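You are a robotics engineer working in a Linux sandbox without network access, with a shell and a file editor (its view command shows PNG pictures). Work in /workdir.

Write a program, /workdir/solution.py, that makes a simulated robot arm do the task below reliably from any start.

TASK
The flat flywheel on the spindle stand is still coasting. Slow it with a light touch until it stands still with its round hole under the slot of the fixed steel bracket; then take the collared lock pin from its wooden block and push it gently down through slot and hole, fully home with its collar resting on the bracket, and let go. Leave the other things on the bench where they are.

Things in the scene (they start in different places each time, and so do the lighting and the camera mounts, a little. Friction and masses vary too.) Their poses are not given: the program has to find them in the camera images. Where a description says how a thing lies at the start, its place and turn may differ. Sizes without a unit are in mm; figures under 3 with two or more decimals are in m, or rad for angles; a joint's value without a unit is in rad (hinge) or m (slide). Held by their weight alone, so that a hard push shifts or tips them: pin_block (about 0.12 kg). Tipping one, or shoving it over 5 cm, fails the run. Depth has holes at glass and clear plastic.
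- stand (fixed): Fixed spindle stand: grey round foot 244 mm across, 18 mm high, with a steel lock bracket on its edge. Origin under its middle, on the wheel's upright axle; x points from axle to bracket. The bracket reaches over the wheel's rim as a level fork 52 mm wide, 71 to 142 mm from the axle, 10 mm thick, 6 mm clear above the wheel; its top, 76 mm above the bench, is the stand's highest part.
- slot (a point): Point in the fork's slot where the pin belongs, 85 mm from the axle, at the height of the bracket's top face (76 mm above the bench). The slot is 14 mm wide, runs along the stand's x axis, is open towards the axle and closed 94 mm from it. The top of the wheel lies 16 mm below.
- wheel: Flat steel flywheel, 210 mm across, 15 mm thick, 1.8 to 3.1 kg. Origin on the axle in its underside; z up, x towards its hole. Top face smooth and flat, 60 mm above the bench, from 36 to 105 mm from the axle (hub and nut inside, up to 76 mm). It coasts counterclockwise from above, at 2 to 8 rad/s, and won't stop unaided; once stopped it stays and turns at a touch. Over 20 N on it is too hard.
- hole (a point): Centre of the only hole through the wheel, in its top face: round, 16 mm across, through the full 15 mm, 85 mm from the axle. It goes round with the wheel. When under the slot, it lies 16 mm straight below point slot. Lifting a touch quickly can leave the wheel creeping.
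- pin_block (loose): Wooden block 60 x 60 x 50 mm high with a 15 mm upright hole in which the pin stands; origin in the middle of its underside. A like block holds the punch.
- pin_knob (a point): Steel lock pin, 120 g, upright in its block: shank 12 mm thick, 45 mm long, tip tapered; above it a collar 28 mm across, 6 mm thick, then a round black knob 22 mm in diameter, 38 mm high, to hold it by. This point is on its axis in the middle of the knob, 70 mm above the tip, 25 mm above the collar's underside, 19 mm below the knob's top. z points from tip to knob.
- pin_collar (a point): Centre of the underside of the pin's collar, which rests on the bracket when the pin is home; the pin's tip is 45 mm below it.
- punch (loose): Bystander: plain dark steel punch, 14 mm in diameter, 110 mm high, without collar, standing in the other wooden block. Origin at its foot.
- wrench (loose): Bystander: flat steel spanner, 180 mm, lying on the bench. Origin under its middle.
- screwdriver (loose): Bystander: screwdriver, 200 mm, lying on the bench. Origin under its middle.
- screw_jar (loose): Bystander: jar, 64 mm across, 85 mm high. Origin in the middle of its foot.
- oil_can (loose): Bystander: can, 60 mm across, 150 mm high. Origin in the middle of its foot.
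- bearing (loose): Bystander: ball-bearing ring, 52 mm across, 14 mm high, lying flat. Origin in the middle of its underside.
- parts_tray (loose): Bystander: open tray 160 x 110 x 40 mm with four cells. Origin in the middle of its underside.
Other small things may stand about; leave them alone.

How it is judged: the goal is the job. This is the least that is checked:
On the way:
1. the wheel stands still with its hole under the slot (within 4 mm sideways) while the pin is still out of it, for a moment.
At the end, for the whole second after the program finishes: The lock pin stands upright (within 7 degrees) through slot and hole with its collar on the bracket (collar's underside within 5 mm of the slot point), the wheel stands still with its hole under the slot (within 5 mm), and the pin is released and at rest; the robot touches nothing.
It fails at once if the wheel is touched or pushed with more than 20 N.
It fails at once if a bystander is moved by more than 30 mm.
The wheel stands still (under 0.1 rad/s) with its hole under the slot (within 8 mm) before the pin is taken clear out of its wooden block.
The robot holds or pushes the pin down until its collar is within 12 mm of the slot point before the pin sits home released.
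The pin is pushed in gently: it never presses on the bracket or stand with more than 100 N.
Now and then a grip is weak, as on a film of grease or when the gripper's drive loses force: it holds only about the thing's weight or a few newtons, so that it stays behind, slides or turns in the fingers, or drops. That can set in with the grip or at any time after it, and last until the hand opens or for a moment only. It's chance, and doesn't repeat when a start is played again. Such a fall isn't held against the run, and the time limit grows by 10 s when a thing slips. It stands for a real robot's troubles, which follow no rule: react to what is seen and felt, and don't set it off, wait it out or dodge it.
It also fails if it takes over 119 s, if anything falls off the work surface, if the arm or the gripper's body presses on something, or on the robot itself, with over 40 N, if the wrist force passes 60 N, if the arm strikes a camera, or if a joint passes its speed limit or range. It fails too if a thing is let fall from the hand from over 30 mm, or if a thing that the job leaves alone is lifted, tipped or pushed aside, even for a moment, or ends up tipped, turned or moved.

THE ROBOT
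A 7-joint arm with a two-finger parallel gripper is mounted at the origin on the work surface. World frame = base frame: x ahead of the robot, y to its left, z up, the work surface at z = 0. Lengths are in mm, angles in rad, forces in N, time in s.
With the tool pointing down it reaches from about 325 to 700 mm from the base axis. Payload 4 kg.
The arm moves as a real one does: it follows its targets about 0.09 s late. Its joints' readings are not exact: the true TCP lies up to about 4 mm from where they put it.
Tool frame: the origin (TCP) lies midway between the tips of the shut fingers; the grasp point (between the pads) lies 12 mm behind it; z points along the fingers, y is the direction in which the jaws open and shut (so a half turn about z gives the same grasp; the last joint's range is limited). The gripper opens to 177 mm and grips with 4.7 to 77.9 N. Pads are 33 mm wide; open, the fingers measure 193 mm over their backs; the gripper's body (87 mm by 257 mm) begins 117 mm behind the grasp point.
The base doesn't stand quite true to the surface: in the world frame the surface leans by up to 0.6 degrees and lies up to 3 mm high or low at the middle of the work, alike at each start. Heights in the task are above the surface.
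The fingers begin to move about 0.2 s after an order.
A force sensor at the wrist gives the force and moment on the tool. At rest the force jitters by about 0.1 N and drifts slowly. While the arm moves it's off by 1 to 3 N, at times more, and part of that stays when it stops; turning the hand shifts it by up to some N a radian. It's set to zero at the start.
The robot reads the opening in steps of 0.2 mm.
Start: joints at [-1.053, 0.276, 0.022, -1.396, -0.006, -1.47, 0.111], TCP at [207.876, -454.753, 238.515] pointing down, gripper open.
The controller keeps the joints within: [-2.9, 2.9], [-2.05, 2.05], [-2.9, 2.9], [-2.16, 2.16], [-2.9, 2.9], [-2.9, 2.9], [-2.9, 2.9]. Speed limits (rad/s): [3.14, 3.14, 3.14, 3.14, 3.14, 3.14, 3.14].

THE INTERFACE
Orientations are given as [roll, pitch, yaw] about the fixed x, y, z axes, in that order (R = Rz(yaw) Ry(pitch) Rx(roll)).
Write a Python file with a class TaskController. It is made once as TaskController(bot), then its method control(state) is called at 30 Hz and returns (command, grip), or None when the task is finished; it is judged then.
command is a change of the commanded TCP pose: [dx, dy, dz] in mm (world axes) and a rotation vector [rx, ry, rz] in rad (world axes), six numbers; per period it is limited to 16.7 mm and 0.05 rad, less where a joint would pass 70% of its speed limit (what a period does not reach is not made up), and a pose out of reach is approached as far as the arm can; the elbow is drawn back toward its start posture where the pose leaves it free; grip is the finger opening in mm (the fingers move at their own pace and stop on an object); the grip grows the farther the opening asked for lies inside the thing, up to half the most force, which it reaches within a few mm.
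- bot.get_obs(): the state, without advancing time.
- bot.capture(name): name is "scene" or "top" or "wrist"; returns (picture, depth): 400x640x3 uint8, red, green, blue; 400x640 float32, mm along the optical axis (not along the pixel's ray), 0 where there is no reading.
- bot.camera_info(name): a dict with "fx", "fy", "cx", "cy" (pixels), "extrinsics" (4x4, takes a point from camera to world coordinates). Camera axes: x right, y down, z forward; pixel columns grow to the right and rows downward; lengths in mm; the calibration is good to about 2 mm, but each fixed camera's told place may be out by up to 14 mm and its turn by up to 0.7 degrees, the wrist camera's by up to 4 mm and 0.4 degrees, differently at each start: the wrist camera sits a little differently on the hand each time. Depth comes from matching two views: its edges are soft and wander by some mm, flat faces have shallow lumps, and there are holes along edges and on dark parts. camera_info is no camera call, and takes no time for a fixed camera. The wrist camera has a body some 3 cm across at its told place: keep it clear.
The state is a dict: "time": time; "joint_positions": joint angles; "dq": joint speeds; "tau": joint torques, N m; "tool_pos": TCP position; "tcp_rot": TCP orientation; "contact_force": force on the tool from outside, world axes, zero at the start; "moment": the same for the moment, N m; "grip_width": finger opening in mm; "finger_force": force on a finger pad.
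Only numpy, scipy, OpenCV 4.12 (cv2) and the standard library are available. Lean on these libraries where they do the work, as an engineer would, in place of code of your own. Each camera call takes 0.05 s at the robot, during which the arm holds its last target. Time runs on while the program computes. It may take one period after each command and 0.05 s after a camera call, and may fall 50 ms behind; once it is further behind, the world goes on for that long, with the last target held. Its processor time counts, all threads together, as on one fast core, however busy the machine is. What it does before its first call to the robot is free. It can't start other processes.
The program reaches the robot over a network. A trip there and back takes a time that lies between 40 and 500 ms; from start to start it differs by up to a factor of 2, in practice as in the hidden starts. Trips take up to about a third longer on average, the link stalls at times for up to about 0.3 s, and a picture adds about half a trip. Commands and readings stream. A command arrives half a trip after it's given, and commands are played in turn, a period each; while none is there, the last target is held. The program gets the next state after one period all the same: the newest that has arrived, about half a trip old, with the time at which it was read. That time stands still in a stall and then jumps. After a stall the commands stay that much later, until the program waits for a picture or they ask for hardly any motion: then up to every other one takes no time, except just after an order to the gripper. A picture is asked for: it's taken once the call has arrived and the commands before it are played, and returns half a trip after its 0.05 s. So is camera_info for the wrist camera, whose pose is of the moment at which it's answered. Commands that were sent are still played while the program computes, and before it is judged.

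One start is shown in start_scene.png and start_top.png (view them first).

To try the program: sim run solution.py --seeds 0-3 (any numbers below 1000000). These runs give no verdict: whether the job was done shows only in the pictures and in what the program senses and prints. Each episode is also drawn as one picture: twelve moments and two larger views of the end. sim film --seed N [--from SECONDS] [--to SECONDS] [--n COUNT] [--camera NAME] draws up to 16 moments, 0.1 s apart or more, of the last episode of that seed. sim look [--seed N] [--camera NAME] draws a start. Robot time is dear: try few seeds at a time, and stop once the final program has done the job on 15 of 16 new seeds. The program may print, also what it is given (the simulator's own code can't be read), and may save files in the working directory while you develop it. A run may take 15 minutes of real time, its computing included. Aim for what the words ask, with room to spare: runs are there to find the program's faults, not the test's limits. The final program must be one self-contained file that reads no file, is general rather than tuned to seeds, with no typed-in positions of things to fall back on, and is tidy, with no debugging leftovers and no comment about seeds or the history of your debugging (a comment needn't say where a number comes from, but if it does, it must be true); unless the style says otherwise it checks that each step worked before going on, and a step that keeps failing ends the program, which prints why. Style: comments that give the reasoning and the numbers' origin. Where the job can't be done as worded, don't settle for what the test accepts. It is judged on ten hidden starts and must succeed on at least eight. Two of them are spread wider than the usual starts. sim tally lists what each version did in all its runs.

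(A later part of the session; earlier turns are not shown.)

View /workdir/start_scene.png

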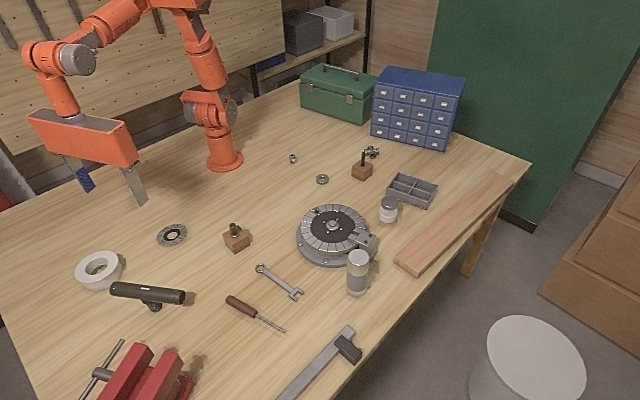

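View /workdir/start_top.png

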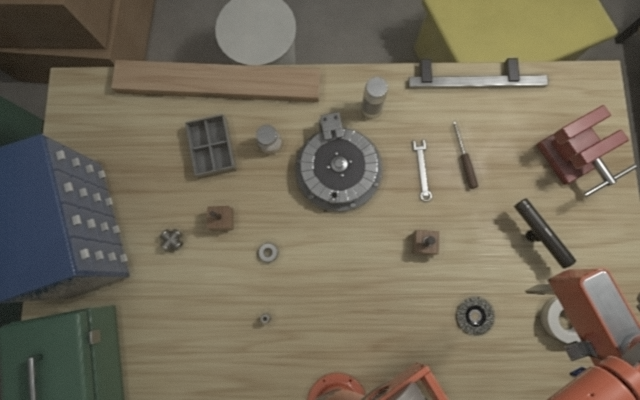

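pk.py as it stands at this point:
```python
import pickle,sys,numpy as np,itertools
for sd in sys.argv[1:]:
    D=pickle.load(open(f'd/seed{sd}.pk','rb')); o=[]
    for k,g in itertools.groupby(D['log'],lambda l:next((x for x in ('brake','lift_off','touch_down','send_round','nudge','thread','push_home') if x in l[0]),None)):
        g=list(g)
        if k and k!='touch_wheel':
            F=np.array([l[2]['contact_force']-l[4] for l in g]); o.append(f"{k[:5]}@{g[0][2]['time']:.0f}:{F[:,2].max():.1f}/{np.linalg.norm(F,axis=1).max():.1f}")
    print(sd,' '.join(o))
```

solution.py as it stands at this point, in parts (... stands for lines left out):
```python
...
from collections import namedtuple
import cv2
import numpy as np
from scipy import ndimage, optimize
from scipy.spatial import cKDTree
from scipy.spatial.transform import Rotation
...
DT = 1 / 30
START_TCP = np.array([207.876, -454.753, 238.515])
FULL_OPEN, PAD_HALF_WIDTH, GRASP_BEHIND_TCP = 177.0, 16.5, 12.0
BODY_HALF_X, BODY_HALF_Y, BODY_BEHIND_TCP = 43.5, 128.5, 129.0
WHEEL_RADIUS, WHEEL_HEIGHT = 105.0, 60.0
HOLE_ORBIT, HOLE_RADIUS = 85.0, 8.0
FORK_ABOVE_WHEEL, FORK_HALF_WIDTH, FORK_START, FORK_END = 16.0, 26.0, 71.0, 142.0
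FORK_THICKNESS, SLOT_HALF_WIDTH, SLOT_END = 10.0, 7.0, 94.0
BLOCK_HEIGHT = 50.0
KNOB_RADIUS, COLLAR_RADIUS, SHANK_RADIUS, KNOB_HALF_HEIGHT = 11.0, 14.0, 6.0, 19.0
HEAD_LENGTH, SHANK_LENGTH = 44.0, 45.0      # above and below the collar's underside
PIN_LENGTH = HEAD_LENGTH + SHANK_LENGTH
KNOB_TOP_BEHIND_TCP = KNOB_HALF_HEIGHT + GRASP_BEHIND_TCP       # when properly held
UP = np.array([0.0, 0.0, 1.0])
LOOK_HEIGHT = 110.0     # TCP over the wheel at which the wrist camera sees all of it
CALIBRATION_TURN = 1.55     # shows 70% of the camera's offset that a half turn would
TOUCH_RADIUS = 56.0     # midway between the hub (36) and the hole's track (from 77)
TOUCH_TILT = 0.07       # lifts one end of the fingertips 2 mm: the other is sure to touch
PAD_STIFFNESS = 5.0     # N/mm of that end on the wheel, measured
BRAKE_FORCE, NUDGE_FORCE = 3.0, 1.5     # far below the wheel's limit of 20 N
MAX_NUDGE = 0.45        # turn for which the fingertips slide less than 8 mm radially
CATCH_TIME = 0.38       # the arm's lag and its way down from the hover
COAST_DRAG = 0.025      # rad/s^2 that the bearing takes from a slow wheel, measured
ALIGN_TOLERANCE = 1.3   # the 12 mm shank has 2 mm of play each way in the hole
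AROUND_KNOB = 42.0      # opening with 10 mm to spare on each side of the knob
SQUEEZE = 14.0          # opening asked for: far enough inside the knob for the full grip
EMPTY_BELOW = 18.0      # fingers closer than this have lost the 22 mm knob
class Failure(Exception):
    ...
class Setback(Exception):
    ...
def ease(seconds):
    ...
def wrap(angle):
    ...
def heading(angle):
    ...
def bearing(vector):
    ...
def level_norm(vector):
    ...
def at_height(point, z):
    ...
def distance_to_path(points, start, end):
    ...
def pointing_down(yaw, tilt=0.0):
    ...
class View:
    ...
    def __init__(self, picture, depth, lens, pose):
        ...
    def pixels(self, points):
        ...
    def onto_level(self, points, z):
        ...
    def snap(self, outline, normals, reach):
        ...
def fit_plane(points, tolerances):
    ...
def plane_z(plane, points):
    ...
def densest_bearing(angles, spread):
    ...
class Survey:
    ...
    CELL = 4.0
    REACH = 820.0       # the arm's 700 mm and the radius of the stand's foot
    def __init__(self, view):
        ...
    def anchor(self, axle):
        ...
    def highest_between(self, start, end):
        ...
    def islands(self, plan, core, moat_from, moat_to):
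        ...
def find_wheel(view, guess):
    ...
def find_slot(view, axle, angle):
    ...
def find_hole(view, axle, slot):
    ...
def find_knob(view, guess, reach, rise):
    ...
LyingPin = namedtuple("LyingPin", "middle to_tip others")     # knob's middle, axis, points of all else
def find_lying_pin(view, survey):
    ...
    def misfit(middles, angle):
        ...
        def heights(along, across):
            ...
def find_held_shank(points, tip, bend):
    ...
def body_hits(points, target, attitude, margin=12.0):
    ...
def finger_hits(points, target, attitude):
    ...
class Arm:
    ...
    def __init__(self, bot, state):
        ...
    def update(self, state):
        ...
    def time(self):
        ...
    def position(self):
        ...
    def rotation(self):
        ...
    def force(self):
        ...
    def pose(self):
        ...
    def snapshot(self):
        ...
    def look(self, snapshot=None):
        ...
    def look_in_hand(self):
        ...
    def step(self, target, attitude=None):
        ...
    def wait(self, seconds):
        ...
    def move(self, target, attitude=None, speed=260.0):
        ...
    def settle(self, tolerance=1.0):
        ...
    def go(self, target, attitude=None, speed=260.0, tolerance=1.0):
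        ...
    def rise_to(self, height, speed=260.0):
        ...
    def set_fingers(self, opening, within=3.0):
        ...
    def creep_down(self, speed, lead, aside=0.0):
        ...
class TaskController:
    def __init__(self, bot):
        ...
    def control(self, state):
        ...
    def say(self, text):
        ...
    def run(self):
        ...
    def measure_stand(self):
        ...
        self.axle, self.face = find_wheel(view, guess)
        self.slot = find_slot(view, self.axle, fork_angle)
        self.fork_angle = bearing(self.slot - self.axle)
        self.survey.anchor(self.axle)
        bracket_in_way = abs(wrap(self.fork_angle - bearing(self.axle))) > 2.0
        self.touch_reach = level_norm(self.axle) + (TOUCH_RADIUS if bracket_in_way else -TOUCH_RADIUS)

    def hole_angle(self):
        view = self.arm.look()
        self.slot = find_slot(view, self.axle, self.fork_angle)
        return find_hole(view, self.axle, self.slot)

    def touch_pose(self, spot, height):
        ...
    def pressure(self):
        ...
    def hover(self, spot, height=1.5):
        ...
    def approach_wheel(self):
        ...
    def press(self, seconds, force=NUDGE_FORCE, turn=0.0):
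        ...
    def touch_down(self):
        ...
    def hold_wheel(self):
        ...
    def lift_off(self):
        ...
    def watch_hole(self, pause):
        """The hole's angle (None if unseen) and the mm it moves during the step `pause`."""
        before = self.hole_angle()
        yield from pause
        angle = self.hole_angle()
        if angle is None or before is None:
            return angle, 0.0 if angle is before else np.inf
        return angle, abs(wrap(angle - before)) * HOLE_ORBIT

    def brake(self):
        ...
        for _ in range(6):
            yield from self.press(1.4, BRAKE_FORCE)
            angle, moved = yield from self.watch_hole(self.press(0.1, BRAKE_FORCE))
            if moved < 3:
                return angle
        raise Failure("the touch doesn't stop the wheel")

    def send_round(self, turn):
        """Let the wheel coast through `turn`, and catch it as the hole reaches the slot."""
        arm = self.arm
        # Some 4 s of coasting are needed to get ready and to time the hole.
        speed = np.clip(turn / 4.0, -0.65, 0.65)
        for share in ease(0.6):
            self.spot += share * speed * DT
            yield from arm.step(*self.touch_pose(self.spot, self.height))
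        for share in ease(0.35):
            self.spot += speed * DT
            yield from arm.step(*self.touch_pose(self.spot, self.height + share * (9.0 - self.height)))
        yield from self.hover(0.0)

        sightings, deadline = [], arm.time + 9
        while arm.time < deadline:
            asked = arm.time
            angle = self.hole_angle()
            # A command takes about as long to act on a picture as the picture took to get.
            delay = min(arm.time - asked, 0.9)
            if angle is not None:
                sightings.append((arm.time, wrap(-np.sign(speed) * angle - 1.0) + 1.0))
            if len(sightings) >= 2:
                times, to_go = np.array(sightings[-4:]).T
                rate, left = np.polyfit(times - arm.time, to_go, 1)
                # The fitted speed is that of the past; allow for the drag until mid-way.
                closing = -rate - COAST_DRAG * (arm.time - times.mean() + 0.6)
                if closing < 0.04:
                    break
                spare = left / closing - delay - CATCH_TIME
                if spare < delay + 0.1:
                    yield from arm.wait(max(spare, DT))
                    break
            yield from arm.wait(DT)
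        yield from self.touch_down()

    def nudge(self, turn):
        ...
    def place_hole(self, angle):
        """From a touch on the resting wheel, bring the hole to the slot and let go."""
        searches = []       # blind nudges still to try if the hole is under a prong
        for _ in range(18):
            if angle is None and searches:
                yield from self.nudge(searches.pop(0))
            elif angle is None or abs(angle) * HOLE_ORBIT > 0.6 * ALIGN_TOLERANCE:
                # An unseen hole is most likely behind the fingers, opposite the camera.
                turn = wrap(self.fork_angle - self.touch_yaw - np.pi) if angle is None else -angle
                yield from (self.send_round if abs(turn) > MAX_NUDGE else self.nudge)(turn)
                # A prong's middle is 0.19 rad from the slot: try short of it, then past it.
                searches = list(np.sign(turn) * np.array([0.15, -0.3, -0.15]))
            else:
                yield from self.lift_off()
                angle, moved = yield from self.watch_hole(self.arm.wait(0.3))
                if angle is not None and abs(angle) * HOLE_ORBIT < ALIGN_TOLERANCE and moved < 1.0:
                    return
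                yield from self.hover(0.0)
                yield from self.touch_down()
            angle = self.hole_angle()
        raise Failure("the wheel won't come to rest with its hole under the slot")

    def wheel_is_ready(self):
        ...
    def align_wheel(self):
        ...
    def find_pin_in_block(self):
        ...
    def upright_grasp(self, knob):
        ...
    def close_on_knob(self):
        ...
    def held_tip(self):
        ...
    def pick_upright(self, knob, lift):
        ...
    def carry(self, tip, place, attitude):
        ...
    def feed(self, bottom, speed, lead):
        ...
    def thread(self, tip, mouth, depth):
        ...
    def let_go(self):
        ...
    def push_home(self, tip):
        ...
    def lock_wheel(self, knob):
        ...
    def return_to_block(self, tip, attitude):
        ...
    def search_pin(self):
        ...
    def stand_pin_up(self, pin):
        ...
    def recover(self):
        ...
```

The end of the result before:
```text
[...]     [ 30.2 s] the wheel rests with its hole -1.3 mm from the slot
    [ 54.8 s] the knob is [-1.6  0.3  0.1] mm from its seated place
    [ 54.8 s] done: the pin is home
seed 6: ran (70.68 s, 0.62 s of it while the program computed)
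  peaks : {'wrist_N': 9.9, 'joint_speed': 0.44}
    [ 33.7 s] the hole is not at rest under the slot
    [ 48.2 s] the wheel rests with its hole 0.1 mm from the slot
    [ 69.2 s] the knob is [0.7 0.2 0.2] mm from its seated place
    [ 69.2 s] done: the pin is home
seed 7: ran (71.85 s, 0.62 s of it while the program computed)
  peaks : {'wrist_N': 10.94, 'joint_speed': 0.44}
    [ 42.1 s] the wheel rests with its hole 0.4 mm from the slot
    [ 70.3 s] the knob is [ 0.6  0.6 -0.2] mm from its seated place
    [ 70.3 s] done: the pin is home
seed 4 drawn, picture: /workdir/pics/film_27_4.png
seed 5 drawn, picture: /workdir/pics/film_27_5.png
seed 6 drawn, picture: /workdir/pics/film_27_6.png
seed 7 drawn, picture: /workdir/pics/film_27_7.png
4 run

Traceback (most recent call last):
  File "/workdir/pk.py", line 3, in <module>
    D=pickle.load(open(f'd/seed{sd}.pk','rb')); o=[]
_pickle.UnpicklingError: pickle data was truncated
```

```bash
cd /workdir; wc -l solution.py; grep -o "def [a-z_]*" solution.py | sort | uniq -d; cat > rp.py <<'E'
from solution import *
import pickle,sys
np.set_printoptions(suppress=True,precision=1)
def view(p):
    T=np.eye(4);T[:3,:3]=Rotation.from_euler('xyz',p['st']['tcp_rot']).as_matrix();T[:3,3]=p['st']['tool_pos']
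    pic=p['pic'] if p['pic'].ndim==3 else cv2.imdecode(p['pic'],1)
    return View(pic,p['depth'],p['lens'],T@p['mount'])
if __name__=='__main__':
  L=[]
  for sd in sys.argv[1:]:
    D=pickle.load(open(f'd/seed{sd}.pk','rb')); fa=None; print('seed',sd)
    for i,p in enumerate(D['pics']):
        if 'hole_angle' not in p['stack']: continue
        if fa is None: fa=bearing(p['slot']-p['axle']); s0=p['slot']; print('rel',wrap(fa-bearing(p['axle'])),p['axle'])
        v=view(p); s=find_slot(v,p['axle'],fa); a=find_hole(v,p['axle'],s); B=np.c_[heading(fa),heading(fa+np.pi/2)]
        if 'send_round' not in p['stack']: print(i,round(p['st']['time'],1),p['stack'][3:5],(s-s0)@B,None if a is None else round(a*85,1))
        if 'send_round' not in p['stack'] and (a is None or abs(a)<.3):
            g=np.mgrid[-32:32:.25,-32:32:.25]; P=s-g[0][...,None]*heading(fa)-g[1][...,None]*heading(fa+np.pi/2)
            im=cv2.remap(v.picture,v.pixels(P),None,cv2.INTER_CUBIC).clip(0,255).astype('u1')[...,::-1].copy()
            cv2.rectangle(im,(100,92),(156,184),(0,255,0),1)
            if a is not None:
                c=p['axle']+85*heading(bearing(s-p['axle'])+a); o=(v.onto_level(c+8*heading(np.arange(0,6.3,.3)),s[2])-s)@B
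                for x,y in o: cv2.circle(im,(int(128-4*y),int(128-4*x)),1,(0,0,255),-1)
            cv2.putText(im,f'{sd}:{i}',(3,15),0,.5,(0,255,255),1); L.append(im)
  while len(L)%7:L.append(L[0]*0)
  cv2.imwrite('a.png',np.vstack([np.hstack(L[i:i+7]) for i in range(0,len(L),7)]))
E
python3 rp.py 5 6 7; python3 pk.py 5 6 7
```

View /workdir/a.png

View /workdir/pics/film_27_4.png

```text
1047 solution.py
def __init__
seed 5
rel -0.4289720831380466 [539.6 110.   59. ]
3 14.1 ['watch_hole', 'brake'] [-0.4  0.4] None
4 14.7 ['watch_hole', 'brake'] [-0.4  0.4] None
8 21.1 ['place_hole', 'align_wheel'] [-0.4  0.4] 2.9
9 22.9 ['place_hole', 'align_wheel'] [-0.5  0.6] 1.1
10 24.5 ['place_hole', 'align_wheel'] [-0.5 -0.3] -0.3
11 26.1 ['watch_hole', 'place_hole'] [-0.1  0.5] -0.0
12 26.8 ['watch_hole', 'place_hole'] [-0.4  0.3] -0.3
13 29.4 ['watch_hole', 'wheel_is_ready'] [-0.4  0.1] -1.3
14 30.2 ['watch_hole', 'wheel_is_ready'] [-0.3  0. ] -1.3
seed 6
rel -0.252596340140987 [483.4  46.3  63.1]
3 15.2 ['watch_hole', 'brake'] [-0.1  1.3] 215.3
4 15.7 ['watch_hole', 'brake'] [0.1 1. ] 215.9
7 21.0 ['place_hole', 'align_wheel'] [-0.1  1.1] -46.2
14 26.6 ['place_hole', 'align_wheel'] [-0.1  1.3] 2.2
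15 28.2 ['place_hole', 'align_wheel'] [-0.1  1.5] 0.2
16 29.8 ['watch_hole', 'place_hole'] [0.3 1.8] -1.1
17 30.4 ['watch_hole', 'place_hole'] [-0.   1.1] -0.8
18 33.0 ['watch_hole', 'wheel_is_ready'] [-0.6  1. ] -3.0
19 33.7 ['watch_hole', 'wheel_is_ready'] [-0.7  0.9] -0.9
20 41.2 ['watch_hole', 'brake'] [-0.1  1.4] -0.8
21 41.7 ['watch_hole', 'brake'] [-0.1  1.4] -0.8
22 43.1 ['place_hole', 'align_wheel'] [0.1 1.4] 0.2
23 44.2 ['watch_hole', 'place_hole'] [0.7 1.7] 0.1
24 44.8 ['watch_hole', 'place_hole'] [-0.1  1.6] -0.1
25 47.4 ['watch_hole', 'wheel_is_ready'] [-0.6  0.9] 0.2
26 48.2 ['watch_hole', 'wheel_is_ready'] [-0.6  0.9] 0.1
seed 7
rel -0.336702333632938 [471.1 124.8  62.6]
3 16.7 ['watch_hole', 'brake'] [-0.5  1.1] -98.1
4 17.4 ['watch_hole', 'brake'] [-0.5  1.1] -97.5
15 26.5 ['place_hole', 'align_wheel'] [-0.5  1.1] None
16 28.6 ['place_hole', 'align_wheel'] [-0.5  0.9] -7.9
17 34.6 ['place_hole', 'align_wheel'] [-0.5  1.1] 3.4
18 36.4 ['place_hole', 'align_wheel'] [-0.5  1.1] 0.3
19 38.0 ['watch_hole', 'place_hole'] [-0.2  1.1] -0.2
20 38.7 ['watch_hole', 'place_hole'] [-0.6  1. ] -0.2
21 41.4 ['watch_hole', 'wheel_is_ready'] [-0.9  0.1] 0.5
22 42.1 ['watch_hole', 'wheel_is_ready'] [-0.9  0. ] 0.4
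5 brake@12:3.9/4.5 send_@14:4.3/5.6 touch@19:1.4/1.5 nudge@21:3.0/3.0 lift_@24:1.9/2.0 threa@42:0.4/2.1 push_@50:11.5/11.6
6 brake@13:4.3/4.4 send_@15:4.6/5.7 touch@20:1.8/1.9 send_@21:2.7/2.8 touch@25:1.2/1.2 nudge@26:2.7/2.8 lift_@28:2.7/2.7 brake@39:5.1/5.2 nudge@41:5.4/5.5 lift_@43:5.2/5.2 threa@59:0.5/2.6 push_@65:11.3/11.4
7 brake@15:4.1/4.1 send_@17:3.7/3.9 touch@25:1.4/1.5 nudge@26:3.2/3.3 lift_@28:1.9/2.1 nudge@30:0.6/4.3 touch@31:1.8/1.8 nudge@33:3.2/3.2 lift_@36:1.5/1.6 threa@57:0.7/1.9 push_@65:12.2/12.3
```

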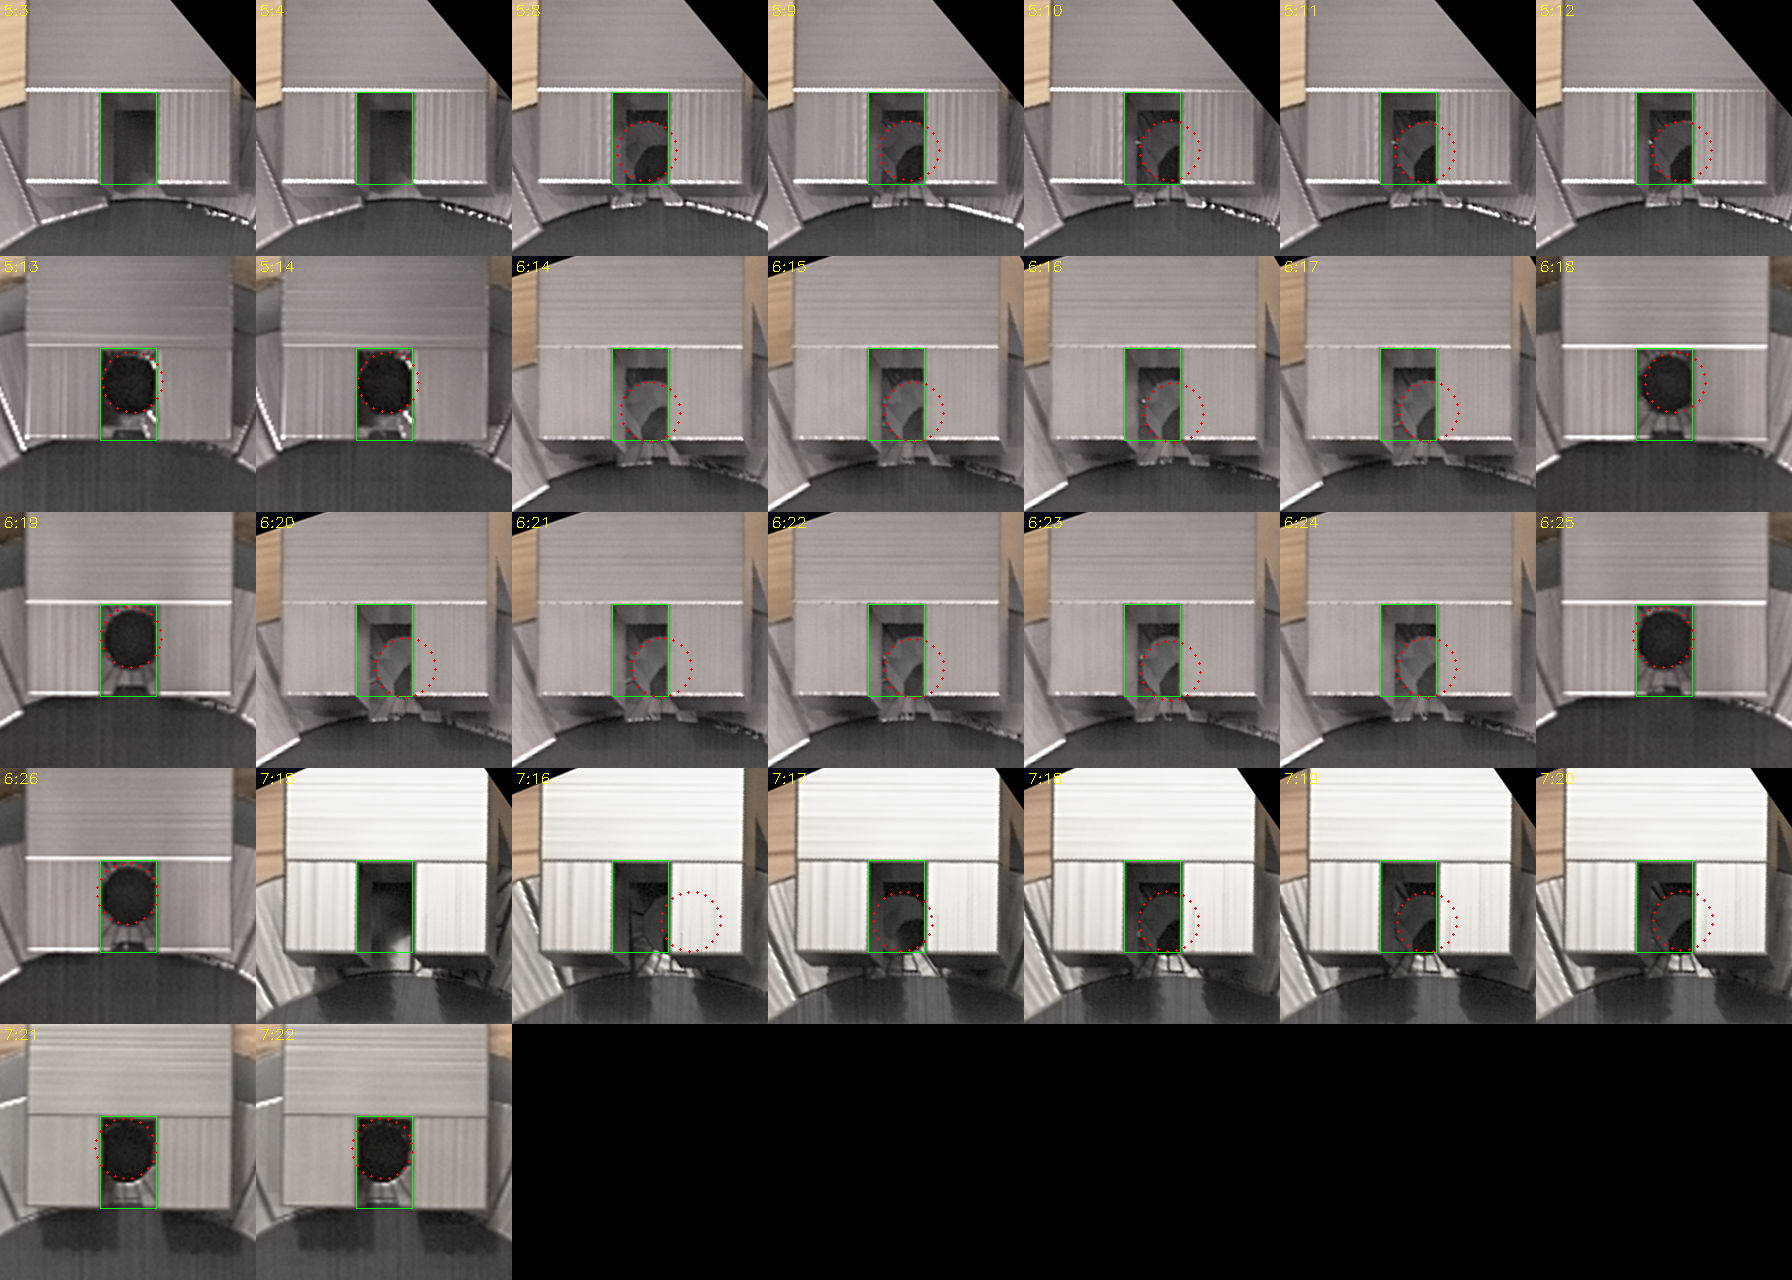

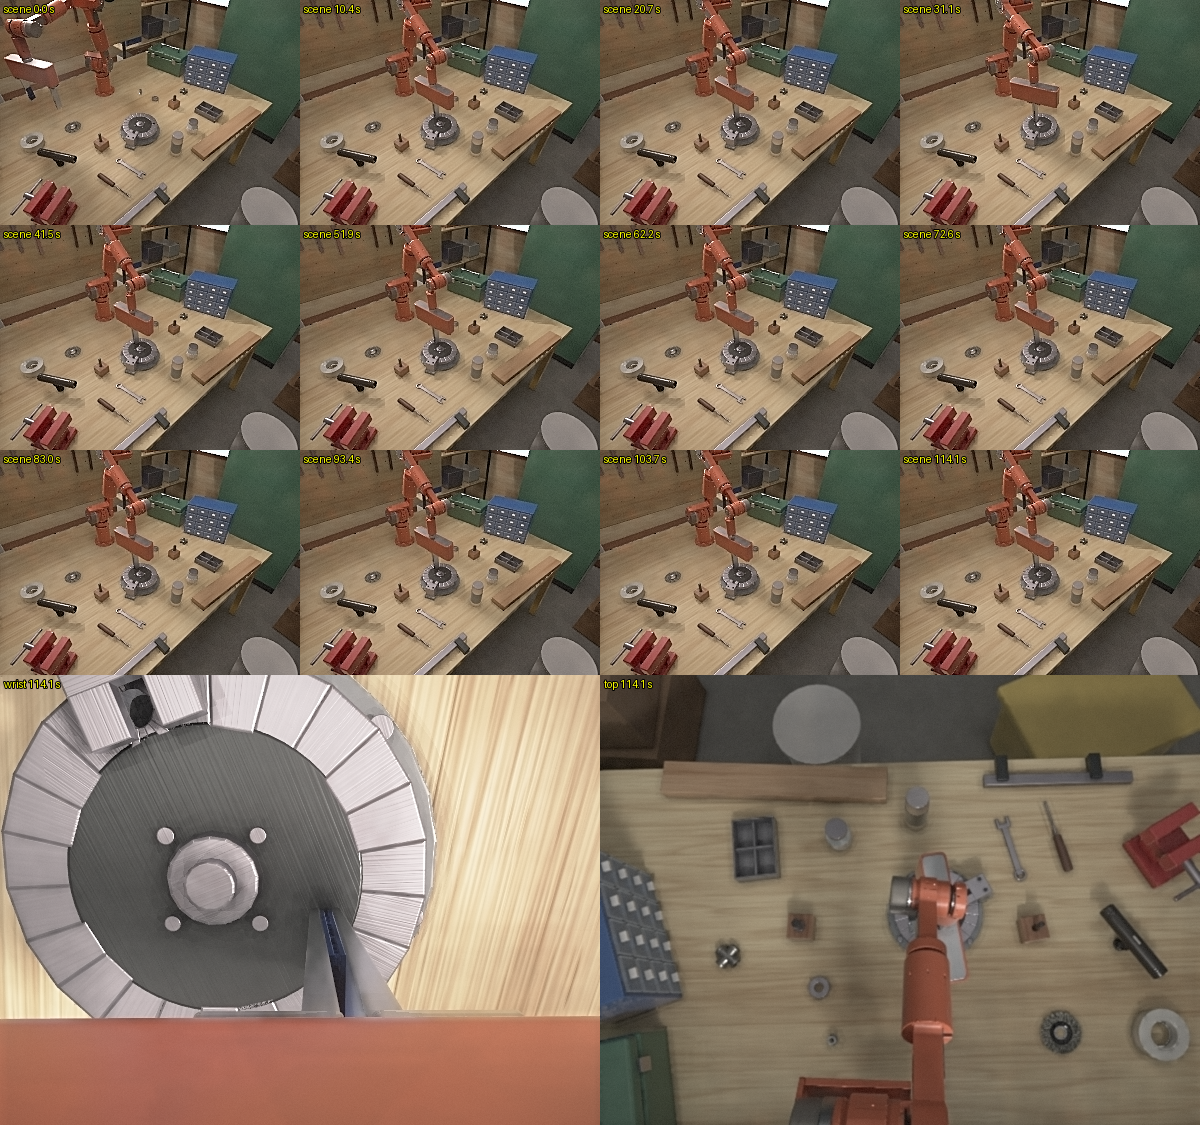

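```bash
cd /workdir; cat > t1.py <<'E'
from rp import *
def bolts(v,axle,R=30,r=4,h=3):
    sp=v.cloud-axle; sp=sp[(np.abs(level_norm(sp)-R)<4)&(np.abs(sp[...,2])<8)]
    rough=np.angle(((sp[:,2]-sp[:,2].mean())*np.exp(4j*bearing(sp))).sum())/4
    n=heading(np.linspace(0,2*np.pi,36,endpoint=False)); A=rough+np.arange(4)*np.pi/2
    sh=np.array([v.snap(axle+h*UP+R*heading(a)+r*n,n,2.5) for a in A])
    t=(sh*heading(A+np.pi/2)).sum(1)
    return rough+t.mean()/R,(sh*heading(A)).sum(1).mean(),np.percentile(sp[:,2],90)-np.median(sp[:,2]),t.mean(),(t[0]+t[2]-t[1]-t[3])/2
for sd in (0,1,2,3,5,6,7):
    D=pickle.load(open(f'd/seed{sd}.pk','rb')); P=D['pics']; ax=P[3]['axle']; s0=P[3]['slot']; fa=bearing(s0-ax); o=[];near=[];X=[]
    for i,p in enumerate(P):
        if i not in (1,2) and 'hole_angle' not in p['stack']: continue
        p['mount']=P[3]['mount']; v=view(p); s=find_slot(v,ax,fa) if i>1 else s0; a=find_hole(v,ax,s); b=bolts(v,ax); X.append(b[1:])
        if a is None: continue
        d=wrap(4*(a+bearing(s-ax)-b[0]))/4*85
        if abs(a)>.5: o.append(f"{'*'*(i<3)}{d:.1f}")
        elif abs(a)<.04: near.append(f"{a*85:.1f}|{a*85-d-33.4:.1f}")
    print(sd,' '.join(o),'\n    ',' '.join(near),'\n    ',np.mean(X,0).round(2).tolist(),np.std(X,0).round(2).tolist())
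E
python3 t1.py
```

```text
0 *-34.7 *-34.9 -34.6 -33.5 -33.4 -33.3 
     1.8|1.1 0.2|-0.8 -0.1|-0.3 0.3|-0.7 -0.4|-0.5 0.5|-0.4 0.8|-0.6 0.5|-0.5 
     [1.03, 2.61, 0.05, -0.03] [0.02, 0.17, 0.31, 0.06]
1 *-33.8 -34.4 -34.6 -34.2 -34.0 -33.9 -33.7 -33.5 -34.0 -34.3 -34.5 -33.8 -33.6 -33.6 
     -1.7|-1.2 0.8|0.8 -0.2|-0.1 0.0|0.9 0.4|0.7 0.4|0.7 0.3|0.7 
     [1.18, 2.68, 0.16, -0.06] [0.03, 0.15, 0.24, 0.06]
2 *-32.7 *-34.8 -33.7 -33.7 
     -1.1|-1.8 -1.2|-1.8 0.2|-0.3 0.1|-0.8 0.2|-0.3 
     [0.93, 2.55, -0.24, -0.04] [0.03, 0.19, 0.3, 0.06]
3 *-33.8 *-34.2 -33.3 -33.3 
     2.7|2.0 -0.2|-0.9 0.2|0.4 0.5|0.2 
     [1.1, 2.68, 0.25, 0.09] [0.05, 0.28, 0.22, 0.07]
5 *-34.4 *-34.7 -33.1 -33.2 -33.1 
     2.9|3.0 1.1|1.1 -0.3|-0.5 -0.0|-0.9 -0.3|-0.7 -1.3|1.6 -1.3|-1.0 
     [1.01, 2.6, -0.07, -0.29] [0.18, 0.19, 0.34, 0.63]
6 *-34.7 *-34.4 -35.0 -35.1 -32.5 
     -2.6|-3.7 2.2|0.7 0.2|-1.1 -1.1|-2.3 -0.8|-1.7 -3.0|-0.2 -0.9|-0.4 -0.8|-1.7 -0.8|-1.8 0.2|-1.2 0.1|-1.4 -0.1|-1.3 0.2|0.8 0.1|-0.2 
     [1.07, 2.69, -0.04, -0.19] [0.19, 0.26, 0.29, 0.34]
7 *-33.8 *-34.7 -33.3 -33.3 -32.5 -32.5 
     3.4|2.8 0.3|-0.6 -0.2|-0.6 -0.2|-0.7 0.5|3.9 0.4|3.9 
     [0.82, 2.6, -0.04, 0.2] [0.16, 0.16, 0.33, 0.71]
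```

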